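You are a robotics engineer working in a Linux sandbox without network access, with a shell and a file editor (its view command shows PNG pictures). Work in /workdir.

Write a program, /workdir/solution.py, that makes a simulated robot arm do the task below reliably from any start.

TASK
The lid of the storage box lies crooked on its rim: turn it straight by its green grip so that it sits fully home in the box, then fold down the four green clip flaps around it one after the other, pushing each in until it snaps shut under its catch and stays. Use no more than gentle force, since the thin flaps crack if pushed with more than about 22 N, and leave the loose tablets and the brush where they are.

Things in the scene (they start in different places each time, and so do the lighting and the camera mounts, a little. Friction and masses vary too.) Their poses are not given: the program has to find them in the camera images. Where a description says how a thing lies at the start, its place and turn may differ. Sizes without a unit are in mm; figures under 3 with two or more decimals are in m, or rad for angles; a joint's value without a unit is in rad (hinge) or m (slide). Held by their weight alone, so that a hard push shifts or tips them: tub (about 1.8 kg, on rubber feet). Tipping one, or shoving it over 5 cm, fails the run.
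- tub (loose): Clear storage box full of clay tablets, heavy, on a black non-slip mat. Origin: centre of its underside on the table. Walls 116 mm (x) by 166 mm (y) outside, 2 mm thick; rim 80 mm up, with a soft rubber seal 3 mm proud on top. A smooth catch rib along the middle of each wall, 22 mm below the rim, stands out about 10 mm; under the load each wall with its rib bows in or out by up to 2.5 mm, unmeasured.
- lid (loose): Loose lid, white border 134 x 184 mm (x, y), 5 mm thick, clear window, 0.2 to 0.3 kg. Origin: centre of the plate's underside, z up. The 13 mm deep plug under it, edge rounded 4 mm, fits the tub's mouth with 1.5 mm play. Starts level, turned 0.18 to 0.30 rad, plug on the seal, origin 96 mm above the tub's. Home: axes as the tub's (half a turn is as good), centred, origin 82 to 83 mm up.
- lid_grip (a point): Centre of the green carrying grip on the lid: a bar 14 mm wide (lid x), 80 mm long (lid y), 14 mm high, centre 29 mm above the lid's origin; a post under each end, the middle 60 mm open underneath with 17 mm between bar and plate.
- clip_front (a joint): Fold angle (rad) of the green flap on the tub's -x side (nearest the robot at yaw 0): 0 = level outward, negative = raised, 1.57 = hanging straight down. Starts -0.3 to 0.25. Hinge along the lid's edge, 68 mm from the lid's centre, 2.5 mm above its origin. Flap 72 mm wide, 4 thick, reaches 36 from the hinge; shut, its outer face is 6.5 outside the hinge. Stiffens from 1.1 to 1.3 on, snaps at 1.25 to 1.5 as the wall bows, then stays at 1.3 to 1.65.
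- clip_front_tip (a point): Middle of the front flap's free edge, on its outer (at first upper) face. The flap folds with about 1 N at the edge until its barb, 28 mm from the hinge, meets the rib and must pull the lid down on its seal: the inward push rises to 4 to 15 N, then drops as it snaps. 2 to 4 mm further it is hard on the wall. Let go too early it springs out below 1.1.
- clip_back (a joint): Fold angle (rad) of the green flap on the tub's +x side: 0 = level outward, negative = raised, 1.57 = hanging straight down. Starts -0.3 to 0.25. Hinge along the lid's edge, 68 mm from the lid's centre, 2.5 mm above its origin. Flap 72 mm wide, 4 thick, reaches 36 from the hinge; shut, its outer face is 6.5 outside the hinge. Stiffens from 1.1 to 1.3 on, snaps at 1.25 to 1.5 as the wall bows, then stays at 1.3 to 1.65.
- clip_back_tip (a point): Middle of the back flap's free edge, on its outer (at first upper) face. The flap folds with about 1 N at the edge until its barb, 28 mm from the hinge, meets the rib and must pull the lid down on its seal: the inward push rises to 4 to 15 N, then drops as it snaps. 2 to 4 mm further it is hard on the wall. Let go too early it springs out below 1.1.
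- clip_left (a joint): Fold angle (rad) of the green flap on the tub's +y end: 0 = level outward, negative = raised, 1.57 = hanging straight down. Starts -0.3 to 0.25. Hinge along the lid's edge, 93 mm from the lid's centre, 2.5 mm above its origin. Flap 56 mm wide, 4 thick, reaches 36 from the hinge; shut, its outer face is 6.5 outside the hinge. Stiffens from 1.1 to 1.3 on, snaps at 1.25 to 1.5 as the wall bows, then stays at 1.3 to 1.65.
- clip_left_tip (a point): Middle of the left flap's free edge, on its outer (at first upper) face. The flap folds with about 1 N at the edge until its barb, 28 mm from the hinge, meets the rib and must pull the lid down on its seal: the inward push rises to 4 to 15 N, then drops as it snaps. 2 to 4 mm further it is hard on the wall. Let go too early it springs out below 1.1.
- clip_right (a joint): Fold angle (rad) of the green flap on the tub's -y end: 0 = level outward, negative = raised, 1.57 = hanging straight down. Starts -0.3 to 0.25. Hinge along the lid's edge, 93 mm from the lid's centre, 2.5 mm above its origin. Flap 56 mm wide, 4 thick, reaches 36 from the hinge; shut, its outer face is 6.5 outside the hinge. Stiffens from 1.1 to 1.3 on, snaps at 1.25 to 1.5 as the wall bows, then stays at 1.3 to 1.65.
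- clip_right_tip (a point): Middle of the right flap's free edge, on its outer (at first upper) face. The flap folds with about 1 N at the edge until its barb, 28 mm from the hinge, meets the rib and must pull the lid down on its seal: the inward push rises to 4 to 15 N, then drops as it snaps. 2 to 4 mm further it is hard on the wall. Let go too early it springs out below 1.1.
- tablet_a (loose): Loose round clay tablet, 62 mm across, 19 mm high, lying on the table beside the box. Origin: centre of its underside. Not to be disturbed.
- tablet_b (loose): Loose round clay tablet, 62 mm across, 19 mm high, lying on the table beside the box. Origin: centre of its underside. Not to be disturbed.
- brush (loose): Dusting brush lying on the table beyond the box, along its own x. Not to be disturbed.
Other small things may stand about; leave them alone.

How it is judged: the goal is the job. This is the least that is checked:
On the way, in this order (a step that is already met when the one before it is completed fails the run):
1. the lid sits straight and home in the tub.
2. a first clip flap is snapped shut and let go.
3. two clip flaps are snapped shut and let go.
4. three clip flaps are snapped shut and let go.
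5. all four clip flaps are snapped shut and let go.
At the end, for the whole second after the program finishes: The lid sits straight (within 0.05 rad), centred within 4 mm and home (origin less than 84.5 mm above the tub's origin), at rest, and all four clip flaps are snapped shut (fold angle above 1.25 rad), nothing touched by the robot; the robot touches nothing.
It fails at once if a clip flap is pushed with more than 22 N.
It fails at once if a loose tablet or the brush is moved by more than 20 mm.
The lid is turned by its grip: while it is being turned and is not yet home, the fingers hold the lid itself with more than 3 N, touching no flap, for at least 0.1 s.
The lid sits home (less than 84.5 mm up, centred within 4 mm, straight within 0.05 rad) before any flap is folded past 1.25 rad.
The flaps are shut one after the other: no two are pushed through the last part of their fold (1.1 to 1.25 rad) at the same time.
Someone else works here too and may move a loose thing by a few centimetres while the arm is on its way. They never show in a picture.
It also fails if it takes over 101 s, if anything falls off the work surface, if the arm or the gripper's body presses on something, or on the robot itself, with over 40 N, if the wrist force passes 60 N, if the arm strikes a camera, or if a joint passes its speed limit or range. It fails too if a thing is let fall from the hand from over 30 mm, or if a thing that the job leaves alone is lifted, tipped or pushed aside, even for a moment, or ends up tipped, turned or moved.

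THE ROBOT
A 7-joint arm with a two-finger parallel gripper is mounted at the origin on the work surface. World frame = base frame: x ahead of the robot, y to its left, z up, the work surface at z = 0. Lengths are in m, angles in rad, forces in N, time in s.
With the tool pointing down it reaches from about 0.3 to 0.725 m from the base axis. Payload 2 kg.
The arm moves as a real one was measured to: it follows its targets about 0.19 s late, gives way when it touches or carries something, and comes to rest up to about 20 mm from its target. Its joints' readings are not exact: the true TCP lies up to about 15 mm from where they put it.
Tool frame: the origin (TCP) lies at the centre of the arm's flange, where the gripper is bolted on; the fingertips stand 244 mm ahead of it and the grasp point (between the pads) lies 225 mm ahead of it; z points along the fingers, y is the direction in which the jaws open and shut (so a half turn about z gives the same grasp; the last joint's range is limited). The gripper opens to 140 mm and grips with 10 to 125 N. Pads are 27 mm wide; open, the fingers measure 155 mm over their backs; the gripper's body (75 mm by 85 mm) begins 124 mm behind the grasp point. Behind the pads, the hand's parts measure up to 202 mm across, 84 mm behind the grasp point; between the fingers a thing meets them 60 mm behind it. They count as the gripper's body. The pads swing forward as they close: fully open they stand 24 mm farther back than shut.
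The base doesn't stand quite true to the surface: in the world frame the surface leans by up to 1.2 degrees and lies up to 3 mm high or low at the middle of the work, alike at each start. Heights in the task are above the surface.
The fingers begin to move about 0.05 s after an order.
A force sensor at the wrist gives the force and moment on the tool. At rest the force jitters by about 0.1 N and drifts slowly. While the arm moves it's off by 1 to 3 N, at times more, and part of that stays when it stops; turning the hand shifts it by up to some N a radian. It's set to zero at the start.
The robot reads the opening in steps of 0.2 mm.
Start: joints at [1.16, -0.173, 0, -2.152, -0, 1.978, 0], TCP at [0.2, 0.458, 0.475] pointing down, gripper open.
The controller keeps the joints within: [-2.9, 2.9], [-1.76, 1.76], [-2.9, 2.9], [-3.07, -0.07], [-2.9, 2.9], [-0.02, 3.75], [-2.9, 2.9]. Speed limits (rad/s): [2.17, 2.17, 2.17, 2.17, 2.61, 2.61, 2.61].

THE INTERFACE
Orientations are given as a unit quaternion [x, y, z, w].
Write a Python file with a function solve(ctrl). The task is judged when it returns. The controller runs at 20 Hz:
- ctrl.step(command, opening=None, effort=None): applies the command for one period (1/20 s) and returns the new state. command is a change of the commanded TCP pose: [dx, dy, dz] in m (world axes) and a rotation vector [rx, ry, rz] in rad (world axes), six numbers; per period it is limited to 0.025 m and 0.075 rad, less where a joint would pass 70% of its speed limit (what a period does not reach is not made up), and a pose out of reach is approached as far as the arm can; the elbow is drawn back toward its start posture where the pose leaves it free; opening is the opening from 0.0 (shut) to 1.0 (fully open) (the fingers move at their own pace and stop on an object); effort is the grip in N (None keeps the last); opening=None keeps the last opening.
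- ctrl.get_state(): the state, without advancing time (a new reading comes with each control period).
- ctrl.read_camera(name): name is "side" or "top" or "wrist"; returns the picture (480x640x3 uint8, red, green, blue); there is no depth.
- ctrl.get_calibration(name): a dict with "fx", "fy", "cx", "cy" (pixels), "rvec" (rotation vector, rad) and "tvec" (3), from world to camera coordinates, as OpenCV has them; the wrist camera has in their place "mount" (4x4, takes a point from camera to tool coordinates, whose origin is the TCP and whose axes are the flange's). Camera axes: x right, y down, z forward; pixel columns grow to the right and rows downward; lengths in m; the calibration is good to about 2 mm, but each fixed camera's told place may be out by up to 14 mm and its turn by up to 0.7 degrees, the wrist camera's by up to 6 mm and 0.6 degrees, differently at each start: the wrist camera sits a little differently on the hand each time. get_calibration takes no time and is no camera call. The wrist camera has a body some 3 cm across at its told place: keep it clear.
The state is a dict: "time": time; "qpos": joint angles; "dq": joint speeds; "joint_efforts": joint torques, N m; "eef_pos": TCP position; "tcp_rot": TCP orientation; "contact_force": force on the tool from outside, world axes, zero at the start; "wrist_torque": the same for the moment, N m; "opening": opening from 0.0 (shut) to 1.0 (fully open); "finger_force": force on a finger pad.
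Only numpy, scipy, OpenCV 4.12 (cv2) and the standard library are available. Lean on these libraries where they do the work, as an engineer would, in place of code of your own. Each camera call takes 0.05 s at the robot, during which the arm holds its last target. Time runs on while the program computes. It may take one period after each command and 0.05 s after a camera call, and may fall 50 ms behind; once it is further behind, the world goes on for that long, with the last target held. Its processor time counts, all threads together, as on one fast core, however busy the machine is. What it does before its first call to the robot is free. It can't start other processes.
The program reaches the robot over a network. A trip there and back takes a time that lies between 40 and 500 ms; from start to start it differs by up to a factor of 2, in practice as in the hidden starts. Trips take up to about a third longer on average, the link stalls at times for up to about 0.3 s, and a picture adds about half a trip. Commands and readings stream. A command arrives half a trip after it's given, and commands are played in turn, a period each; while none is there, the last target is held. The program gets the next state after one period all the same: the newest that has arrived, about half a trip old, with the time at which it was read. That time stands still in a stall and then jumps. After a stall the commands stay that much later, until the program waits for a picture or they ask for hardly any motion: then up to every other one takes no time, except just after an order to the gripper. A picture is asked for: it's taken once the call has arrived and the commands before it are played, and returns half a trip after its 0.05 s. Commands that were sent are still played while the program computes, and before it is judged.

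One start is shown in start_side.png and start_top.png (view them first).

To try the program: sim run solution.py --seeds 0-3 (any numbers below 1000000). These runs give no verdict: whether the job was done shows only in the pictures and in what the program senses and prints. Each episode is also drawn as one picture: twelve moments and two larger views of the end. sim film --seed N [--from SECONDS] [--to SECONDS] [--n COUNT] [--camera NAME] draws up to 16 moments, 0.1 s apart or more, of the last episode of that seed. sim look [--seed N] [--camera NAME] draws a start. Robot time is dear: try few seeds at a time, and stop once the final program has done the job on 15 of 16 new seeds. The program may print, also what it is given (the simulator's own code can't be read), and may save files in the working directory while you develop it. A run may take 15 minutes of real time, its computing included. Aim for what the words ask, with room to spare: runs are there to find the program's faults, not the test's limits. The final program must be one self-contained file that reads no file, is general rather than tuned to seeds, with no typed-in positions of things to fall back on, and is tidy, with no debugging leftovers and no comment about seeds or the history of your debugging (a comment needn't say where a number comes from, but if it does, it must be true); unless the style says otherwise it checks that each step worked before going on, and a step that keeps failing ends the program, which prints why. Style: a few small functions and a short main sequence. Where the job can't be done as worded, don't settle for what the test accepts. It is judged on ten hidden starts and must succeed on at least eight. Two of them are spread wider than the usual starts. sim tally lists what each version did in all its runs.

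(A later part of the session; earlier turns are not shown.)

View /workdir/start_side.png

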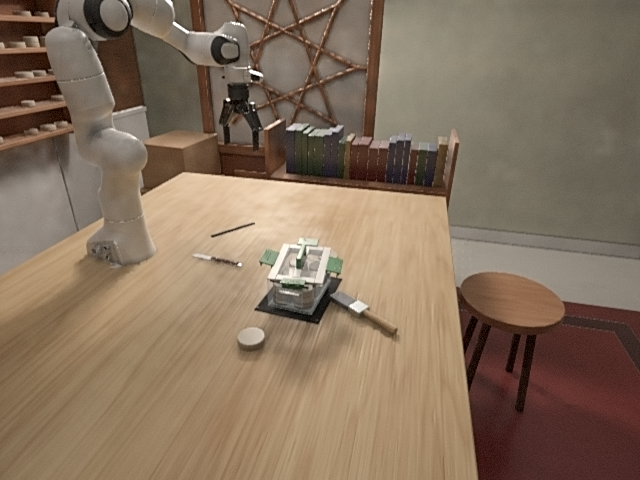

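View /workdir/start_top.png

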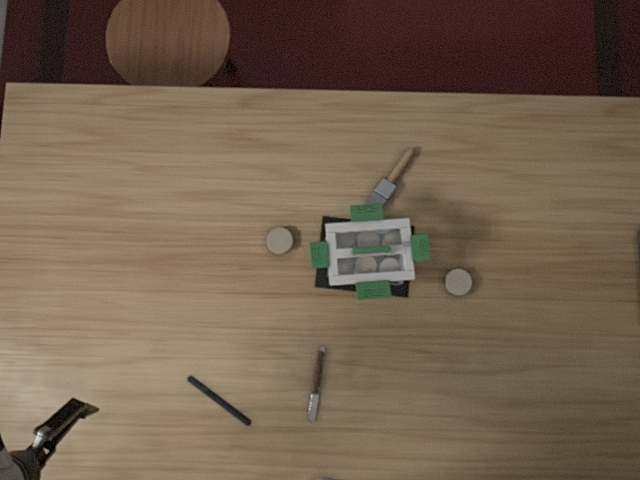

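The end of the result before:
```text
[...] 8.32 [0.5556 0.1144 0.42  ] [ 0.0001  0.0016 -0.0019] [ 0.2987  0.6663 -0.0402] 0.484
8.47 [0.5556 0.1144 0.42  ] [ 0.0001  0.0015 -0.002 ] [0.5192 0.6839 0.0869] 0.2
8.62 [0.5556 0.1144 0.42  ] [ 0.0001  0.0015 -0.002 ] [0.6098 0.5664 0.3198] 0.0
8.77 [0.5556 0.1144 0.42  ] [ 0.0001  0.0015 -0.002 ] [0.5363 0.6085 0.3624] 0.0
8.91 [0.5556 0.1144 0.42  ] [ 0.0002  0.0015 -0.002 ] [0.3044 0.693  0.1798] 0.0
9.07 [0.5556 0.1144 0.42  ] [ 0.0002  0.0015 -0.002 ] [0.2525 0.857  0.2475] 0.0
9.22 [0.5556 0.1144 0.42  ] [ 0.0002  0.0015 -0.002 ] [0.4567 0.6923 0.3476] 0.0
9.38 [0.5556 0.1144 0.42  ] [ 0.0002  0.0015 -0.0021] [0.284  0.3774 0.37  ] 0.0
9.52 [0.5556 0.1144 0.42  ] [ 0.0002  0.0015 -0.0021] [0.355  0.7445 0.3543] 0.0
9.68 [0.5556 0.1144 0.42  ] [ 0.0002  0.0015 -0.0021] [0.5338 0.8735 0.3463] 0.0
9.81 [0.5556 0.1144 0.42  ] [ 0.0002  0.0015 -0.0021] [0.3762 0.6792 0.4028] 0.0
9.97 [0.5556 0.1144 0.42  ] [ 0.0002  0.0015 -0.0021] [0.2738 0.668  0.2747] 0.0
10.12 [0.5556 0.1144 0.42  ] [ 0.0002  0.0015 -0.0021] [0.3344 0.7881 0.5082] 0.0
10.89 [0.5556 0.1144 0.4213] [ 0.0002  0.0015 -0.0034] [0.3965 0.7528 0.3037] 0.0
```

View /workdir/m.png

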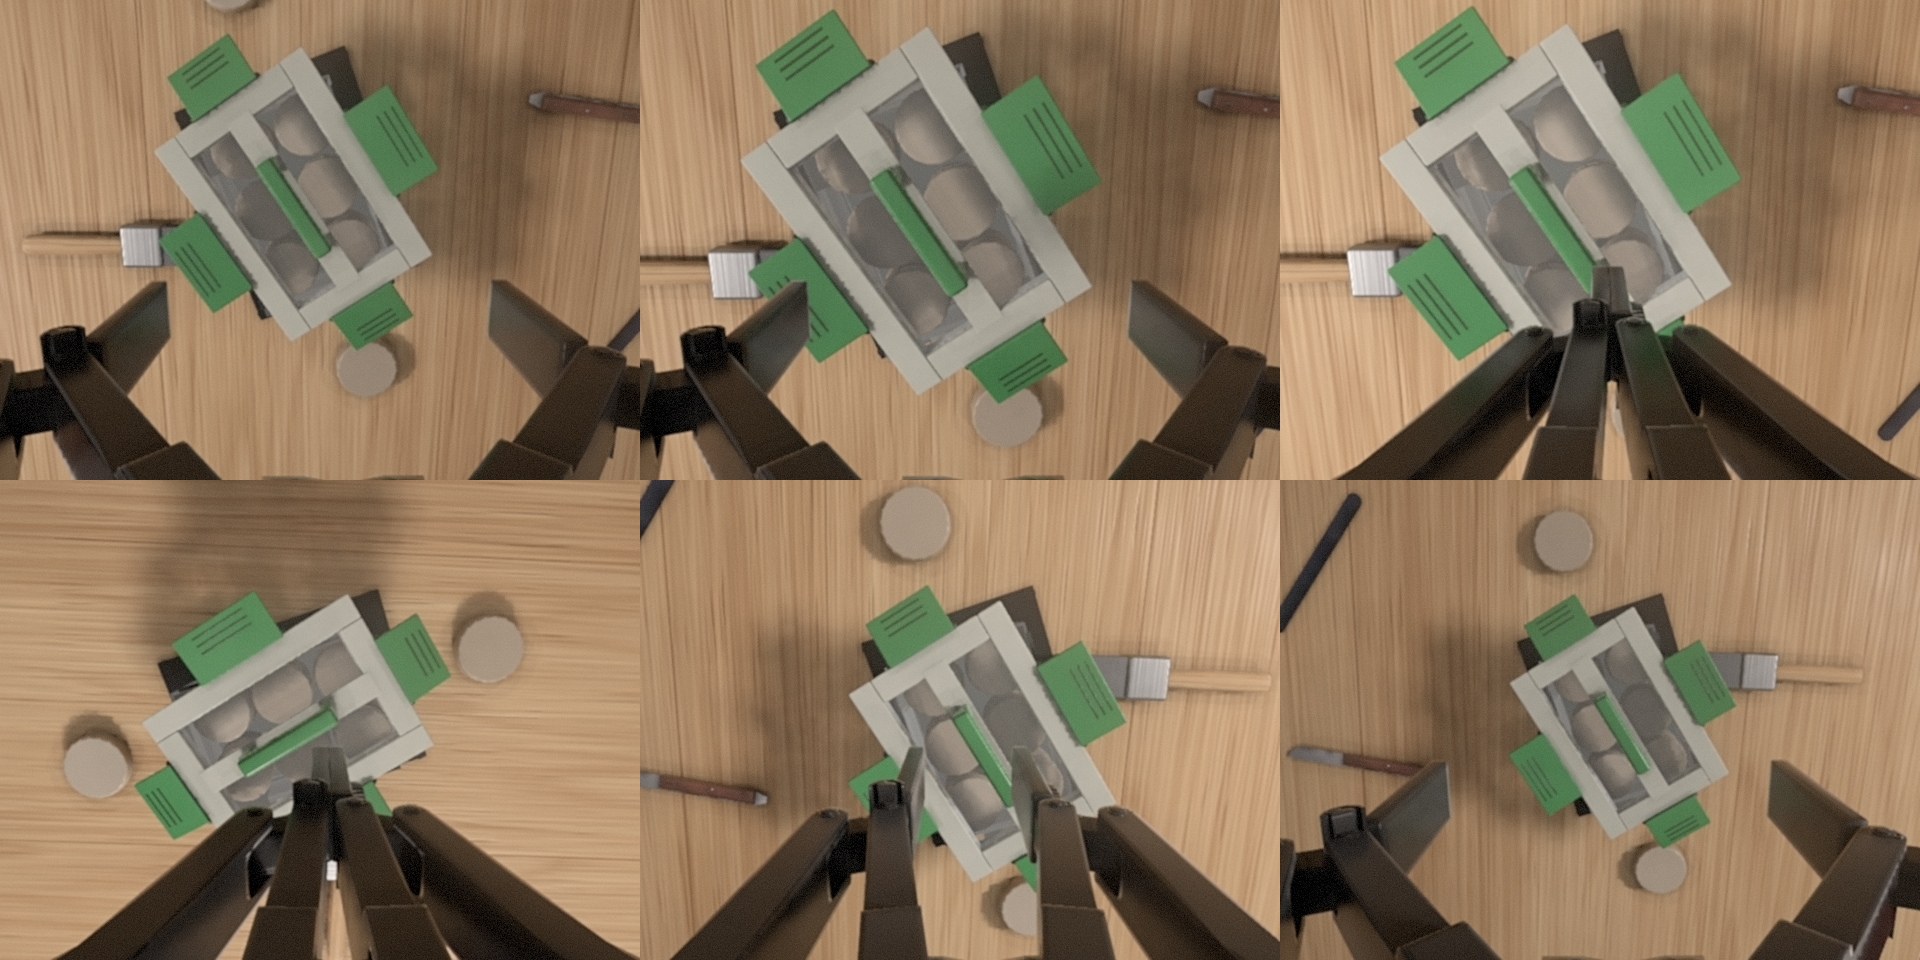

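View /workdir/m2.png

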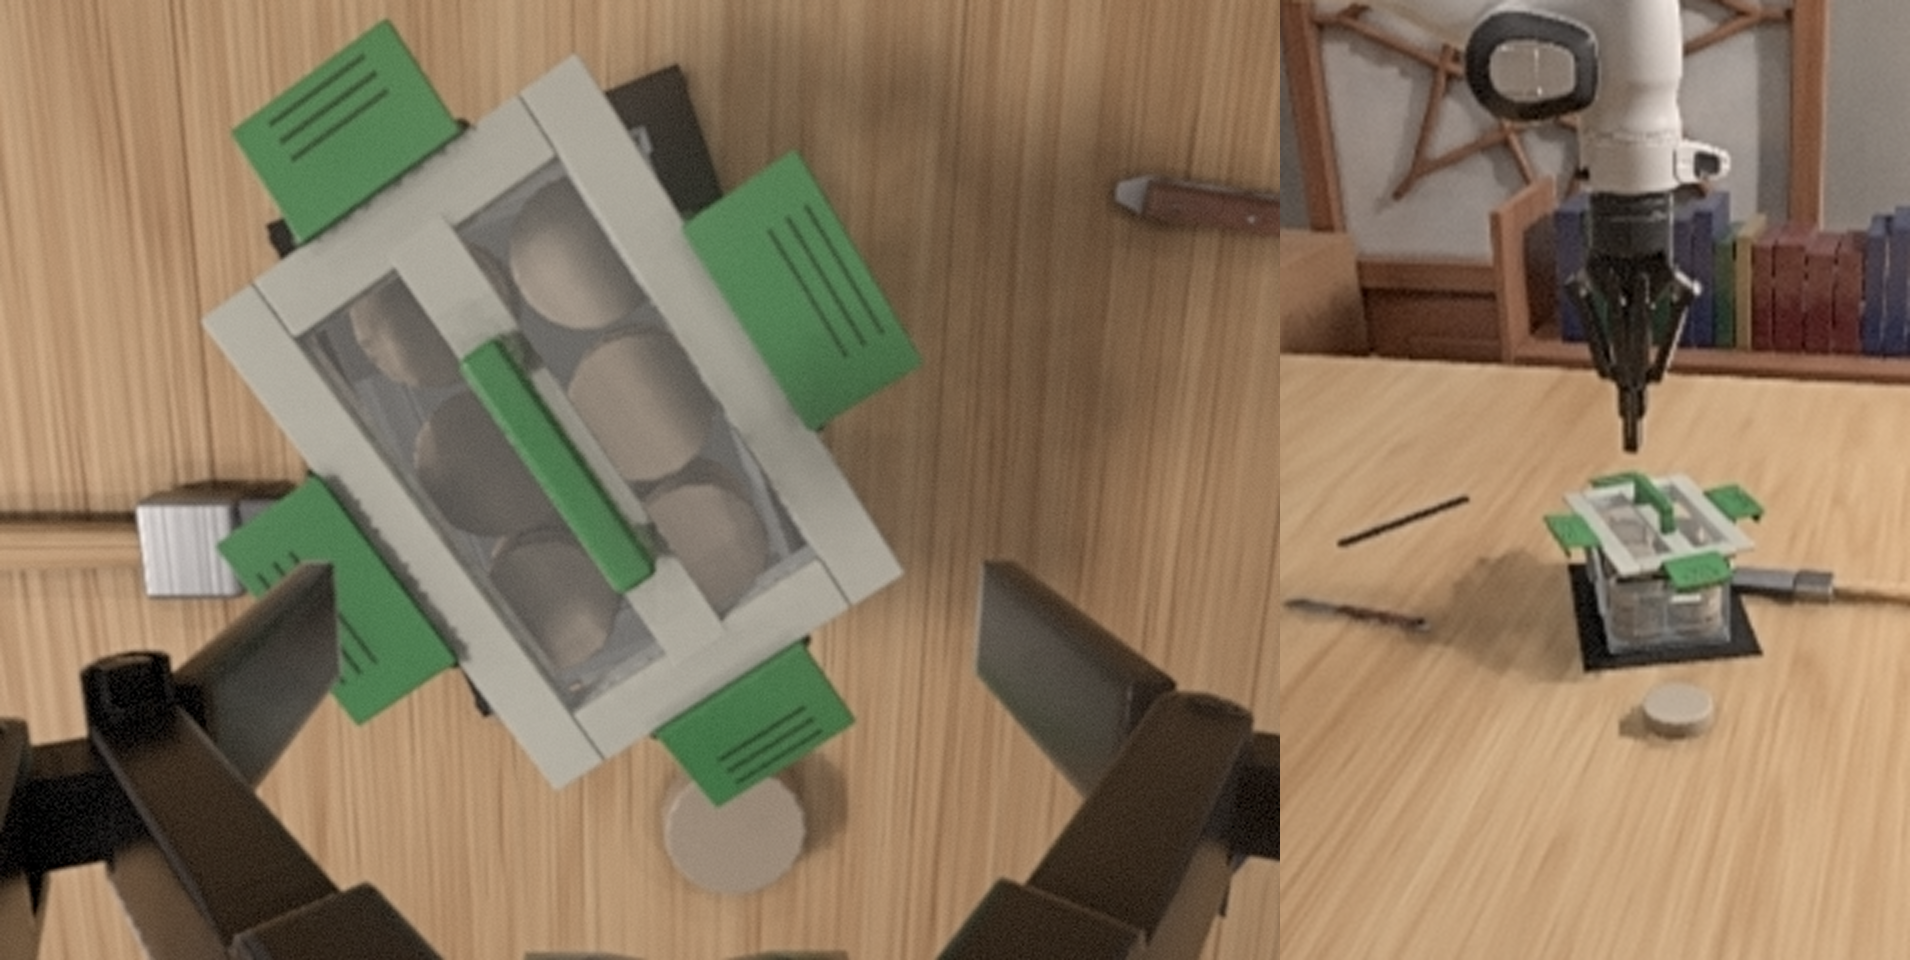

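```bash
cd /workdir; python3 -c "
import cv2,numpy as np,pickle
log,pics,cal=pickle.load(open('d/e1.pkl','rb'))
Z=lambda im,f:cv2.resize(im,None,fx=f,fy=f,interpolation=cv2.INTER_CUBIC)
s=pics[5][1][200:320,260:380,::-1]; t=cv2.imread('pics/look_1.png')[195:315,230:350]
w=cv2.imread('pics/look_7.png')
s0=cv2.imread('start_side.png')[220:340,240:360]
cv2.imwrite('m.png',np.vstack([np.hstack([Z(s,5),Z(t,5),Z(s0,5)]),np.hstack([Z(w[260:380,80:200],5),Z(w[260:380,460:580],5),Z(pics[3][0][250:370,270:390,::-1],5)])]))
"
```

View /workdir/m.png

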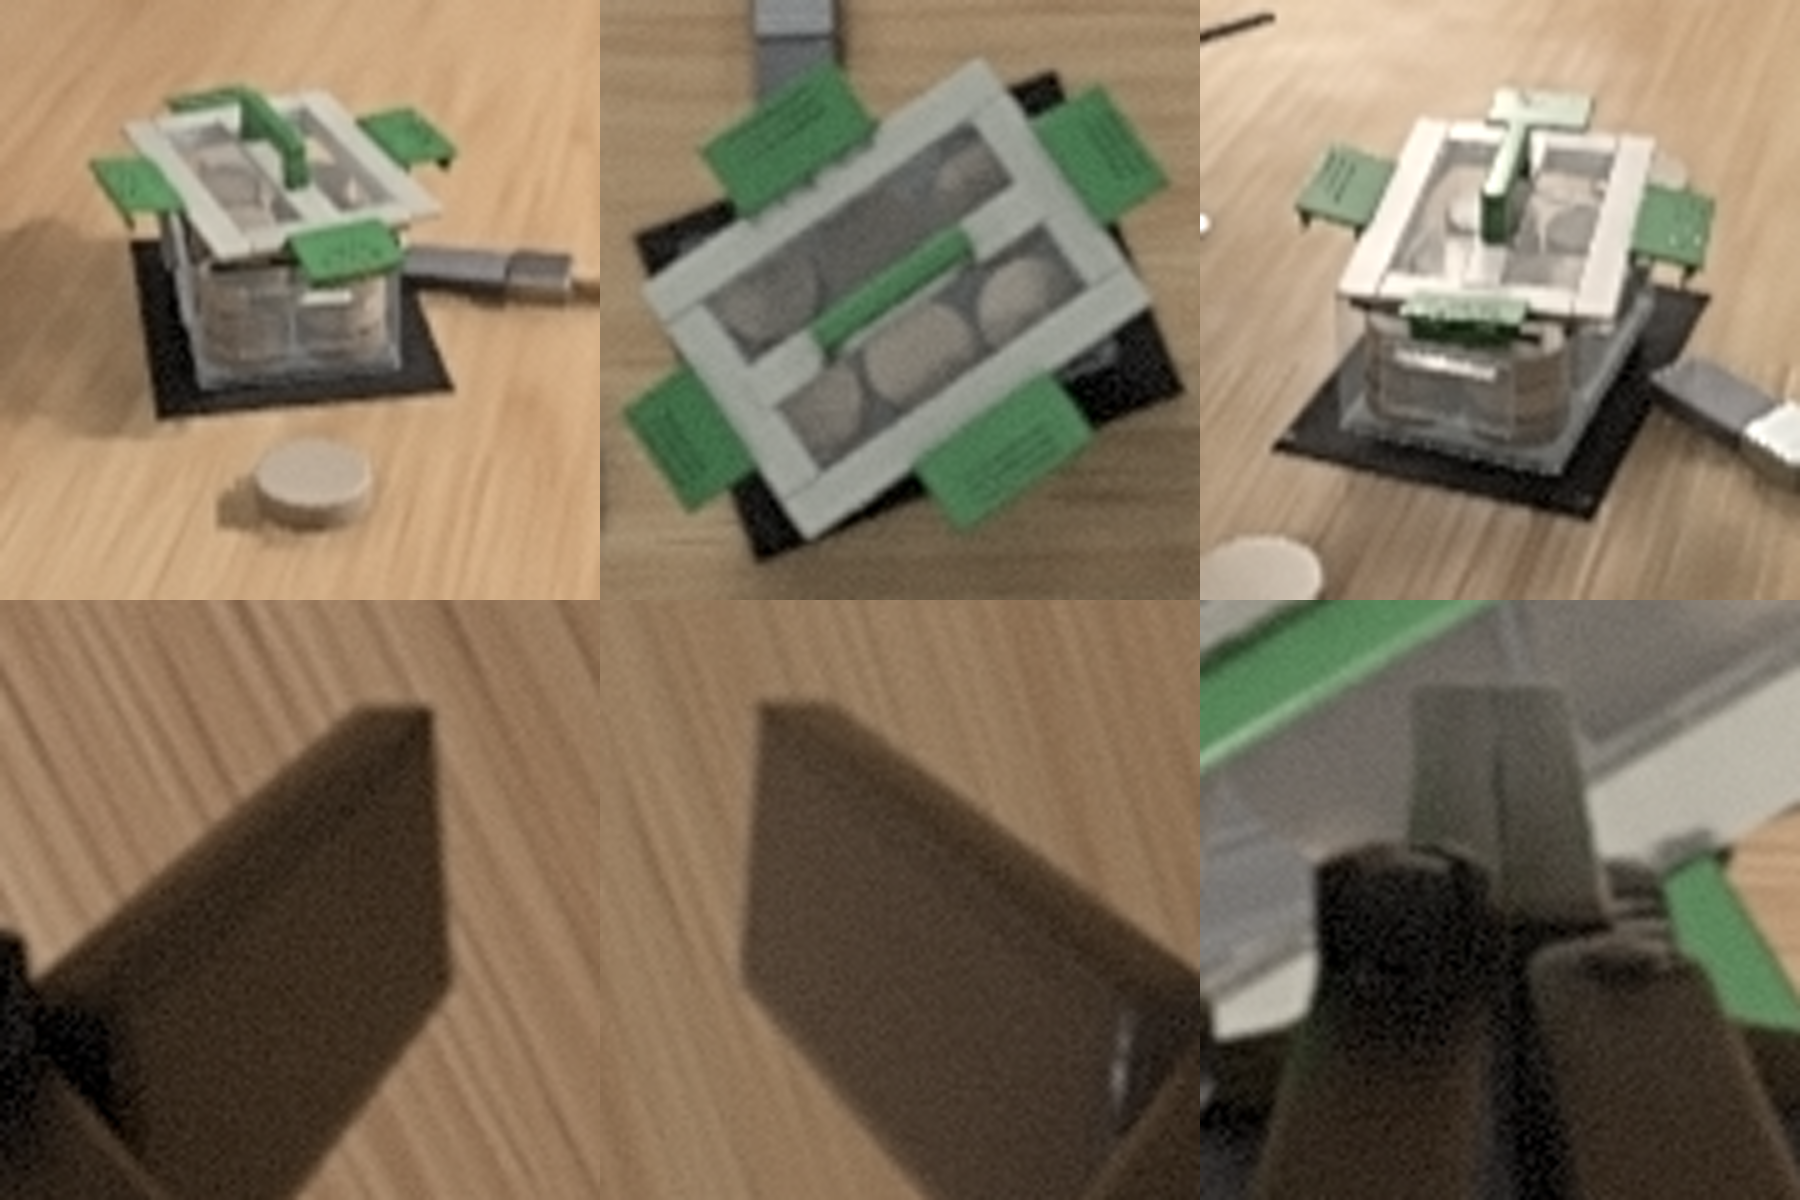

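```bash
cd /workdir; cat > v1.py <<'E'
import numpy as np, cv2, pickle,time
from scipy.spatial.transform import Rotation as R
from scipy.optimize import least_squares
np.set_printoptions(precision=4,suppress=True,linewidth=200)
def pose(p,rot):
    T=np.eye(4); T[:3,:3]=rot.as_matrix(); T[:3,3]=p; return T
def apply(T,P): return P@T[:3,:3].T+T[:3,3]
class View:
    def __init__(s,img,c,T):
        s.img=img; s.f=np.array([c['fx'],c['fy']]); s.c=np.array([c['cx'],c['cy']]); s.T=T; s.Ti=np.linalg.inv(T)
    def project(s,P):
        q=apply(s.Ti,P); return q[:,:2]/q[:,2:]*s.f+s.c
    def lift(s,uv,z):
        d=np.c_[(uv-s.c)/s.f,np.ones(len(uv))]@s.T[:3,:3].T; o=s.T[:3,3]
        return o+d*((z-o[2])/d[:,2:])
def fixed(img,c): return View(img,c,np.linalg.inv(pose(np.ravel(c['tvec']),R.from_rotvec(np.ravel(c['rvec'])))))
def find_edges(f,uv,n,reach):
    s=np.arange(-reach-1,reach+1.01,.5); t=n[:,::-1]*[1,-1]
    prof=0
    for k in(-1.5,0,1.5):
        g=((uv+k*t)[:,None]+s[None,:,None]*n[:,None]).astype(np.float32)
        prof=prof+cv2.remap(f,g[...,0],g[...,1],cv2.INTER_LINEAR,borderMode=cv2.BORDER_REPLICATE)/3
    d=prof[:,:-4]-prof[:,4:]; s=s[2:-2]
    i=np.clip(d.argmax(1),1,len(s)-2); r=np.arange(len(i)); a,b,c=d[r,i-1],d[r,i],d[r,i+1]
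    off=s[i]+.5*np.clip(.5*(a-c)/np.minimum(a-2*b+c,-1e-6),-1,1)
    return uv+off[:,None]*n,b
def fit(view,f,model,x,reaches,minc=12,prior=None):
    for reach in reaches:
        P,Q=model(x); uv=view.project(P); n=view.project(Q)-uv; n/=np.linalg.norm(n,axis=1)[:,None]
        e,b=find_edges(f,uv,n,reach); ok=b>minc
        def res(x):
            r=((view.project(model(x)[0])-e)*n).sum(1)[ok]
            return r if prior is None else np.r_[r,prior(x)]
        x=least_squares(res,x,loss='cauchy',f_scale=max(.5,reach/5),x_scale=.01,max_nfev=15).x
    r=res(x)[:ok.sum()]
    return x,(abs(r)<1).sum()/len(ok),e,r,ok
def rect(hx,hy,z,gx=0,gy=0,step=.003):
    P=[];N=[]
    for sg in(-1,1):
        for y in np.arange(-hy+step,hy-step/2,step):
            if abs(y)>=gy:P.append((sg*hx,y,z));N.append((sg,0,0))
        for x in np.arange(-hx+step,hx-step/2,step):
            if abs(x)>=gx:P.append((x,sg*hy,z));N.append((0,sg,0))
    return np.array(P),np.array(P)+.001*np.array(N)
LP=rect(.067,.092,.005,.032,.04)
def lidT(x): return pose(x[:3],R.from_euler('zyx',x[3:6]))
def green(img):
    f=cv2.GaussianBlur(img,(0,0),1).astype(np.float32); return f[...,1]-np.maximum(f[...,0],f[...,2])
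def coarse(view):
    m=(green(view.img)>18).astype(np.uint8); m=cv2.morphologyEx(m,cv2.MORPH_CLOSE,np.ones((3,3)))
    n,lab,st,ce=cv2.connectedComponentsWithStats(m)
    best=None
    for i in range(1,n):
        if st[i,4]<40: continue
        v,u=np.nonzero(lab==i); P=view.lift(np.c_[u,v],.13)[:,:2]
        w,V=np.linalg.eigh(np.cov(P.T)); sz=np.sqrt(12*w); sc=abs(sz[0]-.016)+abs(sz[1]-.082)
        if best is None or sc<best[0]: best=(sc,P.mean(0),np.arctan(-V[0,1]/V[1,1]),sz)
    return best
if __name__=='__main__':
    log,pics,cal=pickle.load(open('d/e1.pkl','rb')); out=[]
    for w,sd,tp,s in pics:
        T=pose(s['eef_pos'],R.from_quat(s['tcp_rot'])); v=View(w,cal['wrist'],T@cal['wrist']['mount'])
        t0=time.process_time()
        b=coarse(v); x=np.r_[b[1],.096,b[2],0,0]
        f=w.min(2).astype(np.float32)
        x,q,e,r,ok=fit(v,f,lambda x:[apply(lidT(x),p) for p in LP],x,(16,8,3,2),prior=lambda x:x[4:]/.03)
        print(x,round(q,2),np.median(abs(r)).round(2),b[3],time.process_time()-t0)
        im=w.copy()
        for p in v.project(apply(lidT(x),LP[0])): cv2.circle(im,tuple(np.round(p).astype(int)),1,(255,0,0),-1)
        out.append(im[...,::-1])
    cv2.imwrite('m.png',np.vstack([np.hstack(out[0:3]),np.hstack(out[3:6])]))
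    tp=cv2.imread('pics/look_1.png')[...,::-1].copy(); v=fixed(tp,cal['top']); b=coarse(v); print(b)
    x,q,e,r,ok=fit(v,tp.min(2).astype(np.float32),lambda x:[apply(lidT(np.r_[x[:2],.096,x[2],0,0]),p) for p in LP],np.r_[b[1],b[2]],(5,3,2)); print(x,q)
    c=np.array([[637,235],[1055,70],[1185,390],[758,562]])-[600,0]; c=(c+.5)/5-.5+[230,195]
    P=v.lift(c,0.002); print(P,P.mean(0),np.linalg.norm(P-np.roll(P,1,0),axis=1))
    d=P[1]-P[0]+P[2]-P[3]; print(np.arctan(-d[0]/d[1]))
    # pads
    w=cv2.imread('pics/look_7.png')[...,::-1].copy(); v=View(w,cal['wrist'],cal['wrist']['mount'])
    for uv in ([166,282],[170,334],[492,280],[488,335]):
        print(v.lift(np.array([uv],float),.220))
    print(v.lift(np.array([[312,267],[341.5,267.5]]),.244))
E
python3 v1.py
```

```text
[ 0.5815  0.0909  0.1059  0.5673 -0.0135 -0.0069] 1.0 0.15 [0.0129 0.0797] 0.136059186
[ 0.5809  0.0924  0.1057  0.5705 -0.0103 -0.008 ] 0.98 0.17 [0.0134 0.0806] 0.10183902099999997
[ 0.5808  0.0923  0.1057  0.5698 -0.009  -0.022 ] 0.73 0.16 [0.0136 0.0747] 0.13377776299999988
[ 0.5796  0.0838  0.1061  0.5664  0.0039 -0.0108] 0.72 0.28 [0.0133 0.0804] 0.14187413799999993
[ 0.5729  0.086   0.1068  0.5688 -0.0039 -0.0102] 0.93 0.11 [0.013  0.0756] 0.12259276699999999
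[ 0.5733  0.0839  0.1072  0.5655 -0.0039 -0.0076] 0.99 0.11 [0.0125 0.0798] 0.10350472299999991
(np.float64(0.008088685168245789), array([0.5592, 0.1143]), np.float64(0.5835461668682457), array([0.015, 0.075]))
[0.5582 0.1152 0.5817] 1.0
[[ 0.5981  0.2468  0.002 ]
 [ 0.6741  0.0446  0.002 ]
 [ 0.5185 -0.0144  0.002 ]
 [ 0.4413  0.1895  0.002 ]] [0.558  0.1166 0.002 ] [0.167  0.216  0.1664 0.218 ]
0.360586106150875
[[-0.0101  0.0749  0.22  ]]
[[0.0141 0.0747 0.22  ]]
[[-0.0109 -0.0671  0.22  ]]
[[ 0.0147 -0.0673  0.22  ]]
[[-0.0102  0.0116  0.244 ]
 [-0.01   -0.0027  0.244 ]]
```

```bash
cd /workdir; cat > solution.py <<'E'
"""Seat the crooked lid of a storage box, then snap its four clip flaps shut one by one."""
from collections import namedtuple

import cv2
import numpy as np
from scipy.optimize import least_squares
from scipy.spatial.transform import Rotation

DT = 0.05
UP = np.array([0.0, 0.0, 1.0])
TIP = np.array([0.0, 0.0, 0.244])
STROKE = 0.140
LID_START_Z, LID_DROP = 0.096, 0.013
HINGE_Z = 0.0025
Flap = namedtuple("Flap", "name bearing hinge width push_yaw look_yaw")
FLAPS = (Flap("right", -np.pi / 2, 0.093, 0.056, np.pi / 2, np.pi / 2),
         Flap("front", np.pi, 0.068, 0.072, 0.0, 0.0),
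         Flap("back", 0.0, 0.068, 0.072, 0.0, -np.pi / 2),
         Flap("left", np.pi / 2, 0.093, 0.056, -np.pi / 2, -np.pi / 2))


class Failure(Exception):
    """A step did not work."""


class Pose(namedtuple("Pose", "pos rot")):
    def apply(self, points):
        return self.rot.apply(points) + self.pos

    def then(self, other):
        return Pose(self.apply(other.pos), self.rot * other.rot)

    @property
    def yaw(self):
        x = self.rot.apply([1, 0, 0])
        return np.arctan2(x[1], x[0])


def about_z(angle):
    return Rotation.from_rotvec(angle * UP)


def hand_down(yaw):
    return about_z(yaw) * Rotation.from_rotvec([np.pi, 0, 0])


def heading(angle):
    return np.array([np.cos(angle), np.sin(angle), 0.0])


class View:
    def __init__(self, image, calibration, camera):
        self.image, self.camera = image, camera
        self.focal = np.array([calibration["fx"], calibration["fy"]])
        self.centre = np.array([calibration["cx"], calibration["cy"]])

    def project(self, points):
        local = self.camera.rot.apply(points - self.camera.pos, inverse=True)
        return local[:, :2] / local[:, 2:] * self.focal + self.centre

    def lift(self, pixels, z):
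        rays = self.camera.rot.apply(np.c_[(pixels - self.centre) / self.focal, np.ones(len(pixels))])
        return self.camera.pos + rays * (z - self.camera.pos[2]) / rays[:, 2:]


def sample(feature, pixels):
    grid = pixels.astype(np.float32)
    return cv2.remap(feature, grid[..., 0], grid[..., 1], cv2.INTER_LINEAR, borderMode=cv2.BORDER_REPLICATE)


def edge(start, end, outward, step=0.003):
    """Points along a straight edge, each paired with a point just outside it."""
    start, end = np.array(start), np.array(end)
    points = np.linspace(start, end, int(np.linalg.norm(end - start) / step) + 3)[1:-1]
    return np.stack([points, points + 0.001 * np.array(outward)], axis=1)


def outline(half_x, half_y, z, gap_x=0.0, gap_y=0.0):
    return np.vstack([part for sx in (-1, 1) for sy in (-1, 1) for part in (
        edge((sx * half_x, sy * gap_y, z), (sx * half_x, sy * half_y, z), (sx, 0, 0)),
        edge((sx * gap_x, sy * half_y, z), (sx * half_x, sy * half_y, z), (0, sy, 0)))])


LID_EDGES = outline(0.067, 0.092, 0.005, 0.032, 0.040)
MAT_EDGES = outline(0.083, 0.108, 0.001)
PAD_EDGES = np.vstack([part for s in (-1, 1) for part in (
    edge((-0.0125, s * 0.070, 0.220), (0.0125, s * 0.070, 0.220), (0, -s, 0), 0.0015),
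    edge((-0.0135, s * 0.071, 0.220), (-0.0135, s * 0.0765, 0.220), (-1, 0, 0), 0.001),
    edge((-0.0135, s * 0.0775, 0.218), (-0.0135, s * 0.0775, 0.190), (-1, 0, 0)),
    edge((0.0135, s * 0.070, 0.218), (0.0135, s * 0.070, 0.190), (1, 0, 0)))])


def project_edges(view, pose, edges):
    """Pixels of the edge points and their outward normals in the picture."""
    pixels, outside = (view.project(pose.apply(edges[:, k])) for k in (0, 1))
    along = view.project(pose.apply(edges[:, 0]))
    normals = outside - pixels
    return pixels, normals / np.linalg.norm(normals, axis=1, keepdims=True)
E
cat > solution.py <<'E'
"""Seat the crooked lid of a storage box, then snap its four clip flaps shut one by one."""
from collections import namedtuple

import cv2
import numpy as np
from scipy.optimize import least_squares
from scipy.spatial.transform import Rotation

DT = 0.05
UP = np.array([0.0, 0.0, 1.0])
TIP = np.array([0.0, 0.0, 0.244])
STROKE = 0.140
LID_START_Z, LID_DROP = 0.096, 0.013
HINGE_Z = 0.0025
Flap = namedtuple("Flap", "name bearing hinge width push_yaw look_yaw")
FLAPS = (Flap("right", -np.pi / 2, 0.093, 0.056, np.pi / 2, np.pi / 2),
         Flap("front", np.pi, 0.068, 0.072, 0.0, 0.0),
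         Flap("back", 0.0, 0.068, 0.072, 0.0, -np.pi / 2),
         Flap("left", np.pi / 2, 0.093, 0.056, -np.pi / 2, -np.pi / 2))


class Failure(Exception):
    """A step did not work."""


class Pose(namedtuple("Pose", "pos rot")):
    def apply(self, points):
        return self.rot.apply(points) + self.pos

    def then(self, other):
        return Pose(self.apply(other.pos), self.rot * other.rot)

    def nudged(self, twist):
        return Pose(self.pos + twist[:3], Rotation.from_rotvec(twist[3:]) * self.rot)

    def twist_to(self, other):
        return np.r_[other.pos - self.pos, (other.rot * self.rot.inv()).as_rotvec()]

    @property
    def yaw(self):
        x = self.rot.apply([1, 0, 0])
        return np.arctan2(x[1], x[0])


def about_z(angle):
    return Rotation.from_rotvec(angle * UP)


def hand_down(yaw):
    return about_z(yaw) * Rotation.from_rotvec([np.pi, 0, 0])


def heading(angle):
    return np.array([np.cos(angle), np.sin(angle), 0.0])


class View:
    def __init__(self, image, calibration, camera):
        self.image, self.camera = image, camera
        self.focal = np.array([calibration["fx"], calibration["fy"]])
        self.centre = np.array([calibration["cx"], calibration["cy"]])

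    def project(self, points):
        local = self.camera.rot.apply(points - self.camera.pos, inverse=True)
        return local[:, :2] / local[:, 2:] * self.focal + self.centre

    def lift(self, pixels, z):
        rays = self.camera.rot.apply(np.c_[(pixels - self.centre) / self.focal, np.ones(len(pixels))])
        return self.camera.pos + rays * (z - self.camera.pos[2]) / rays[:, 2:]


def sample(feature, pixels):
    grid = pixels.astype(np.float32)
    return cv2.remap(feature, grid[..., 0], grid[..., 1], cv2.INTER_LINEAR, borderMode=cv2.BORDER_REPLICATE)


def edge(start, end, outward, step=0.003):
    """Points along a straight edge, each with a point further along and a point outside."""
    start, end = np.array(start), np.array(end)
    points = np.linspace(start, end, int(np.linalg.norm(end - start) / step) + 3)[1:-1]
    return np.stack([points, points + 0.01 * (end - start), points + 0.001 * np.array(outward)], axis=1)


def outline(half_x, half_y, z, gap_x=0.0, gap_y=0.0):
    return np.vstack([part for sx in (-1, 1) for sy in (-1, 1) for part in (
        edge((sx * half_x, sy * gap_y, z), (sx * half_x, sy * half_y, z), (sx, 0, 0)),
        edge((sx * gap_x, sy * half_y, z), (sx * half_x, sy * half_y, z), (0, sy, 0)))])


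LID_EDGES = outline(0.067, 0.092, 0.005, 0.032, 0.040)
MAT_EDGES = outline(0.083, 0.108, 0.001)
PAD_EDGES = np.vstack([part for s in (-1, 1) for part in (
    edge((-0.0125, s * 0.070, 0.220), (0.0125, s * 0.070, 0.220), (0, -s, 0), 0.0015),
    edge((-0.0135, s * 0.071, 0.220), (-0.0135, s * 0.0765, 0.220), (-1, 0, 0), 0.001),
    edge((-0.0135, s * 0.0775, 0.218), (-0.0135, s * 0.0775, 0.190), (-1, 0, 0)),
    edge((0.0135, s * 0.070, 0.218), (0.0135, s * 0.070, 0.190), (1, 0, 0)))])


def project_edges(view, pose, edges):
    """Pixels of the edge points and their outward normals in the picture."""
    pixels, along, outside = (view.project(pose.apply(edges[:, k])) for k in range(3))
    normals = (along - pixels)[:, ::-1] * [1, -1]
    normals *= np.sign(((outside - pixels) * normals).sum(1, keepdims=True))
    return pixels, normals / np.linalg.norm(normals, axis=1, keepdims=True)


def steepest_fall(feature, pixels, normals, reach):
    """Where along each normal the feature falls most steeply, and by how much."""
    steps = np.arange(-reach - 1, reach + 1.01, 0.5)
    lines = pixels[:, None] + steps[:, None] * normals[:, None]
    sideways = (normals[:, ::-1] * [1, -1])[:, None]
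    profile = np.mean([sample(feature, lines + k * sideways) for k in (-1.5, 0, 1.5)], axis=0)
    fall, steps = profile[:, :-4] - profile[:, 4:], steps[2:-2]
    best = np.clip(fall.argmax(1), 1, len(steps) - 2)
    a, b, c = (fall[np.arange(len(best)), best + k] for k in (-1, 0, 1))
    offset = steps[best] + 0.5 * np.clip(0.5 * (a - c) / np.minimum(a - 2 * b + c, -1e-6), -1, 1)
    return pixels + offset[:, None] * normals, b


def fit_edges(view, feature, edges, guess, spread, reaches):
    pose = lambda x: guess.nudged(x * spread)
    x = np.zeros(6)
    for reach in reaches:
        pixels, normals = project_edges(view, pose(x), edges)
        found, contrast = steepest_fall(feature, pixels, normals, reach)
        misfit = lambda x: ((view.project(pose(x).apply(edges[:, 0])) - found) * normals).sum(1)[contrast > 10]
        x = least_squares(lambda x: np.r_[misfit(x), x], x, loss="cauchy", f_scale=max(0.5, reach / 5), max_nfev=12).x
    return pose(x), np.sum(np.abs(misfit(x)) < 1.0) / len(edges)


def greenness(image):
    smooth = cv2.GaussianBlur(image, (0, 0), 0.8).astype(np.float32)
    return smooth[..., 1] - np.maximum(smooth[..., 0], smooth[..., 2])


def guess_lid(view, z):
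    mask = cv2.morphologyEx((greenness(view.image) > 18).astype(np.uint8), cv2.MORPH_CLOSE, np.ones((3, 3)))
    count, labels, stats, _ = cv2.connectedComponentsWithStats(mask)
    found = []
    for label in np.flatnonzero(stats[1:, cv2.CC_STAT_AREA] > 40) + 1:
        points = view.lift(np.argwhere(labels == label)[:, ::-1], z + 0.034)[:, :2]
        variance, axes = np.linalg.eigh(np.cov(points.T))
        misfit = np.abs(np.sqrt(12 * np.abs(variance)) - [0.014, 0.080]).sum()
        found.append((misfit, Pose(np.r_[points.mean(0), z], about_z(np.arctan(-axes[0, 1] / axes[1, 1])))))
    return [pose for _, pose in sorted(found, key=lambda f: f[0])]


def find_lid(view, z, spread, reaches):
    whiteness = view.image.min(axis=2).astype(np.float32)
    for guess in guess_lid(view, z)[:3]:
        lid, support = fit_edges(view, whiteness, LID_EDGES, guess, spread, reaches)
        print("lid", lid.pos, lid.rot.as_euler("zyx"), round(support, 2))
        if support > 0.6:
            return lid
    raise Failure("the lid is not to be seen")


def survey(ctrl):
    calibration = ctrl.get_calibration("top")
    rot = Rotation.from_rotvec(np.ravel(calibration["rvec"])).inv()
    view = View(ctrl.read_camera("top"), calibration, Pose(-rot.apply(np.ravel(calibration["tvec"])), rot))
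    flat = np.array([0.02, 0.02, 0, 0, 0, 0.1])
    lid = find_lid(view, LID_START_Z, flat, (5, 3, 2))
    value = view.image.max(axis=2).astype(np.float32)
    darkness = -np.minimum(value, 0.6 * np.median(value))
    guesses = [Pose(lid.pos * [1, 1, 0], lid.rot * about_z(turn)) for turn in (-0.24, 0.24)]
    fits = [fit_edges(view, darkness, MAT_EDGES, guess, flat, (5, 3, 2)) for guess in guesses]
    mat, support = max(fits, key=lambda f: f[1])
    print("mat", [(round(f[0].yaw - lid.yaw, 3), round(f[1], 2)) for f in fits], mat.pos - lid.pos)
    return lid, mat.yaw - lid.yaw


def wrist_mount(ctrl):
    calibration = ctrl.get_calibration("wrist")
    told = np.array(calibration["mount"])
    view = View(ctrl.read_camera("wrist"), calibration, Pose(told[:3, 3], Rotation.from_matrix(told[:3, :3])))
    darkness = -view.image.max(axis=2).astype(np.float32)
    centre = np.array([0, 0, 0.220])
    edges = PAD_EDGES - centre
    spread = np.array([0.01, 0.01, 0.01, 0.003, 0.003, 0.01])
    pads, support = fit_edges(view, darkness, edges, Pose(centre, Rotation.identity()), spread, (20, 10, 4, 2))
    print("pads", pads.pos - centre, pads.rot.as_rotvec(), support)
    back = pads.rot.inv()
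    return Pose(centre - back.apply(pads.pos), back).then(view.camera)


class Arm:
    def __init__(self, ctrl, mount):
        self.ctrl, self.mount = ctrl, mount
        self.state = ctrl.get_state()
        self.sent = self.flange
        self.goal = self.tip
        self.trim = np.zeros(6)
        self.opening = 1.0

    @property
    def flange(self):
        return Pose(np.array(self.state["eef_pos"]), Rotation.from_quat(self.state["tcp_rot"]))

    @property
    def tip(self):
        return Pose(self.flange.apply(TIP), self.flange.rot)

    @property
    def force(self):
        return np.array(self.state["contact_force"])

    def tick(self, hold=None):
        if hold is not None:
            self.trim += hold @ self.tip.twist_to(self.goal) * 1.8 * DT
        aim = self.goal.nudged(self.trim)
        target = Pose(aim.apply(-TIP), aim.rot)
        self.state = self.ctrl.step(self.sent.twist_to(target), opening=self.opening, effort=40)
        self.sent = target

    def wait(self, seconds, hold=None):
        for _ in range(round(seconds / DT)):
            self.tick(hold)

    def move(self, goal, seconds, hold=None):
        start, twist = self.goal, self.goal.twist_to(goal)
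        for s in np.linspace(0, 1, round(seconds / DT) + 1)[1:]:
            self.goal = start.nudged(twist * s * s * (3 - 2 * s))
            self.tick(hold)

    def settle(self, seconds=2.0, hold=np.eye(6)):
        self.wait(0.4)
        for _ in range(round(seconds / DT)):
            error = hold @ self.tip.twist_to(self.goal)
            if np.linalg.norm(error[:3]) < 0.0012 and np.linalg.norm(error[3:]) < 0.012:
                break
            self.tick(hold)
        print("settled", round(self.state["time"], 2), self.tip.twist_to(self.goal), self.trim)

    def mean_force(self):
        readings = []
        for _ in range(4):
            self.tick()
            readings.append(self.force)
        return np.mean(readings, axis=0)

    def look(self):
        self.wait(0.6)
        image = self.ctrl.read_camera("wrist")
        self.state = self.ctrl.get_state()
        return View(image, self.ctrl.get_calibration("wrist"), self.flange.then(self.mount))


def free(*directions):
    """Projector that holds the pose except for travel along the given directions."""
    hold = np.eye(6)
    for d in directions:
        hold[:3, :3] -= np.outer(d, d)
    return hold


FULL = np.array([0.02, 0.02, 0.02, 0.03, 0.03, 0.1])


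def seat_lid(arm, lid, turn):
    rot = hand_down(lid.yaw + np.pi / 2)
    arm.opening = 0.35
    arm.move(Pose(lid.pos + 0.055 * UP, rot), 1.0)
    arm.settle()
    arm.move(Pose(lid.pos + 0.015 * UP, rot), 1.2, free(UP))
    arm.settle()
    zero = arm.mean_force()
    arm.opening = 0.0
    arm.wait(1.0)
    print("grip", arm.state["opening"] * STROKE, arm.state["finger_force"], arm.force - zero, arm.tip.twist_to(arm.goal))
    z0 = arm.tip.pos[2]
    arm.move(Pose(arm.goal.pos, about_z(turn) * rot), 1.5, np.diag([1, 1, 0, 1, 1, 0]))
    arm.settle(1.5, free(UP))
    print("turned", arm.tip.pos[2] - z0, arm.force - zero)
    for _ in range(80):
        arm.goal = Pose(arm.goal.pos - 0.015 * DT * UP, arm.goal.rot)
        arm.tick()
        if (arm.force - zero)[2] > 6:
            break
    arm.wait(0.4)
    print("pressed", arm.tip.pos[2] - z0, arm.force - zero, arm.tip.twist_to(arm.goal))
    arm.move(Pose(np.r_[arm.goal.pos[:2], arm.tip.pos[2]], arm.goal.rot), 0.4)
    arm.opening = 0.35
    arm.wait(0.5)
    arm.move(Pose(arm.goal.pos + 0.06 * UP, arm.goal.rot), 0.7)


def look_at(arm, lid, flap, seconds):
    yaw = lid.yaw + flap.look_yaw
    ahead, out = heading(yaw), heading(lid.yaw + flap.bearing)
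    arm.opening = 1.0
    arm.move(Pose(lid.pos + 0.12 * UP + 0.05 * (out - ahead * (out @ ahead)) - 0.01 * ahead, hand_down(yaw)), seconds)
    view = arm.look()
    return view, find_lid(view, lid.pos[2], FULL, (12, 6, 3, 2))


def shut_flap(arm, lid, flap):
    out = heading(lid.yaw + flap.bearing)
    hinge = lid.apply(flap.hinge * heading(flap.bearing) + HINGE_Z * UP)
    rot = Rotation.from_rotvec(0.06 * np.cross(UP, out)) * hand_down(lid.yaw + flap.push_yaw)
    at = lambda d, z: Pose(hinge + (d + 0.0135) * out + z * UP, rot)
    arm.opening = 0.0
    arm.move(at(0.022, 0.035), 1.6)
    arm.settle()
    zero = arm.mean_force()
    print("fold", flap.name, arm.state["time"], "hinge", hinge, "out", out, "zero", zero)
    arm.move(at(0.024, -0.040), 2.0, free(UP))
    arm.settle(1.0, free(out))
    print("push", arm.state["time"])
    for _ in range(160):
        arm.goal = Pose(arm.goal.pos - 0.012 * DT * out, rot)
        arm.tick(free(out))
        if (arm.force - zero) @ out > 15.5:
            break
    arm.wait(0.3)
    print("release", arm.state["time"])
    arm.move(at(0.030, -0.040), 1.0, free(out))
    arm.wait(0.2)
    arm.move(at(0.030, 0.05), 0.8)


def solve(ctrl):
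    np.set_printoptions(precision=4, suppress=True, linewidth=200)
    lid, turn = survey(ctrl)
    arm = Arm(ctrl, wrist_mount(ctrl))
    view, lid = look_at(arm, lid, FLAPS[0], 2.8)
    view, lid = look_at(arm, lid, FLAPS[0], 0.8)
    seat_lid(arm, lid, turn)
    view, lid = look_at(arm, Pose(lid.pos - LID_DROP * UP, lid.rot * about_z(turn)), FLAPS[0], 0.8)
    for flap in FLAPS:
        shut_flap(arm, lid, flap)
        view, lid = look_at(arm, lid, flap, 1.6)
E
cat > harness.txt <<'E'

import pickle as _pk, zlib as _z
_solve = solve
class _Rec:
    def __init__(s, c): s.c=c; s.log=[]; s.pics=[]
    def step(s, cmd, opening=None, effort=None):
        st=s.c.step(cmd, opening=opening, effort=effort); s.log.append((np.array(cmd), opening, st)); return st
    def get_state(s): return s.c.get_state()
    def get_calibration(s,n): return s.c.get_calibration(n)
    def read_camera(s,n):
        im=s.c.read_camera(n); s.pics.append((n,im,s.c.get_state())); return im
def solve(ctrl):
    np.set_printoptions(precision=4, suppress=True, linewidth=200)
    r=_Rec(ctrl); cal={n:ctrl.get_calibration(n) for n in ('top','side','wrist')}
    tag='%04x'%(_z.crc32(np.array(cal['top']['tvec']).tobytes())&0xffff); print('tag',tag)
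    s0=ctrl.get_state()
    try: _solve(r)
    finally: _pk.dump((r.log,r.pics,cal,s0),open(f'd/{tag}.pkl','wb'))
E
cat > t0.py <<'E'
import pickle,cv2,numpy as np, solution as S
np.set_printoptions(precision=4, suppress=True, linewidth=200)
log,pics,cal=pickle.load(open('d/e1.pkl','rb'))
class C:
    def get_calibration(s,n): return cal[n]
    def read_camera(s,n): return cv2.imread({'top':s.t,'wrist':'pics/look_7.png'}[n])[...,::-1].copy()
c=C()
for t in ['start_top.png']+[f'pics/look_{i}.png' for i in range(1,7)]:
    c.t=t; S.survey(c)
m=S.wrist_mount(c)
for w,sd,tp,s in pics:
    v=S.View(w,cal['wrist'],S.Pose(s['eef_pos'],S.Rotation.from_quat(s['tcp_rot'])).then(m)); S.find_lid(v,.096,S.FULL,(12,6,3,2))
E
python3 t0.py
```

```text
lid [ 0.5587 -0.0604  0.096 ] [ 0.0527  0.     -0.    ] 0.57
lid [ 0.4727 -0.0698  0.096 ] [ 0.0855  0.     -0.    ] 0.18
lid [ 0.6487 -0.0611  0.096 ] [-0.0043  0.     -0.    ] 0.19
Traceback (most recent call last):
  File "/workdir/t0.py", line 9, in <module>
    c.t=t; S.survey(c)
           ~~~~~~~~^^^
  File "/workdir/solution.py", line 163, in survey
    lid = find_lid(view, LID_START_Z, flat, (5, 3, 2))
  File "/workdir/solution.py", line 155, in find_lid
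    raise Failure("the lid is not to be seen")
solution.Failure: the lid is not to be seen
```

```bash
cd /workdir; sed -i 's/if support > 0.6:/if support > 0.5:/' solution.py; python3 t0.py
```

```text
lid [ 0.5587 -0.0604  0.096 ] [ 0.0527  0.     -0.    ] 0.57
mat [(np.float64(-0.189), np.float64(0.38)), (np.float64(0.034), np.float64(0.15))] [-0.0022  0.0037 -0.096 ]
lid [0.5582 0.1152 0.096 ] [ 0.582  0.    -0.   ] 1.0
mat [(np.float64(-0.222), np.float64(0.47)), (np.float64(0.248), np.float64(0.08))] [-0.0009  0.002  -0.096 ]
lid [ 0.5695 -0.0446  0.096 ] [-0.1812  0.     -0.    ] 1.0
mat [(np.float64(-0.179), np.float64(0.49)), (np.float64(0.218), np.float64(0.03))] [-0.0012  0.001  -0.096 ]
lid [ 0.5921 -0.0156  0.096 ] [ 0.2151  0.     -0.    ] 1.0
mat [(np.float64(-0.196), np.float64(0.44)), (np.float64(0.273), np.float64(0.04))] [ 0.0053 -0.0008 -0.096 ]
lid [0.5305 0.1109 0.096 ] [-0.1762  0.     -0.    ] 1.0
mat [(np.float64(-0.19), np.float64(0.47)), (np.float64(0.024), np.float64(0.13))] [-0.0019  0.0004 -0.096 ]
lid [0.5382 0.0107 0.096 ] [-0.0029  0.     -0.    ] 1.0
mat [(np.float64(-0.18), np.float64(0.43)), (np.float64(0.26), np.float64(0.05))] [ 0.0034  0.0026 -0.096 ]
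lid [ 0.5083 -0.0301  0.096 ] [ 0.0827  0.     -0.    ] 1.0
mat [(np.float64(-0.214), np.float64(0.41)), (np.float64(0.235), np.float64(0.0))] [-0.003  0.    -0.096]
pads [ 0.002   0.004  -0.0026] [-0.     -0.0002 -0.0018] 0.5348837209302325
lid [0.5774 0.089  0.1033] [ 0.5655 -0.0139 -0.0079] 1.0
lid [0.5767 0.0904 0.1031] [ 0.5686 -0.011  -0.0084] 0.99
lid [0.5767 0.0902 0.1032] [ 0.5683 -0.0094 -0.0185] 0.74
lid [0.5775 0.0877 0.1035] [ 0.5649  0.0067 -0.0109] 0.72
lid [0.5768 0.088  0.1037] [ 0.5672  0.0048 -0.0145] 0.92
lid [0.5772 0.0859 0.1046] [ 0.5637 -0.0046 -0.0073] 0.99
```

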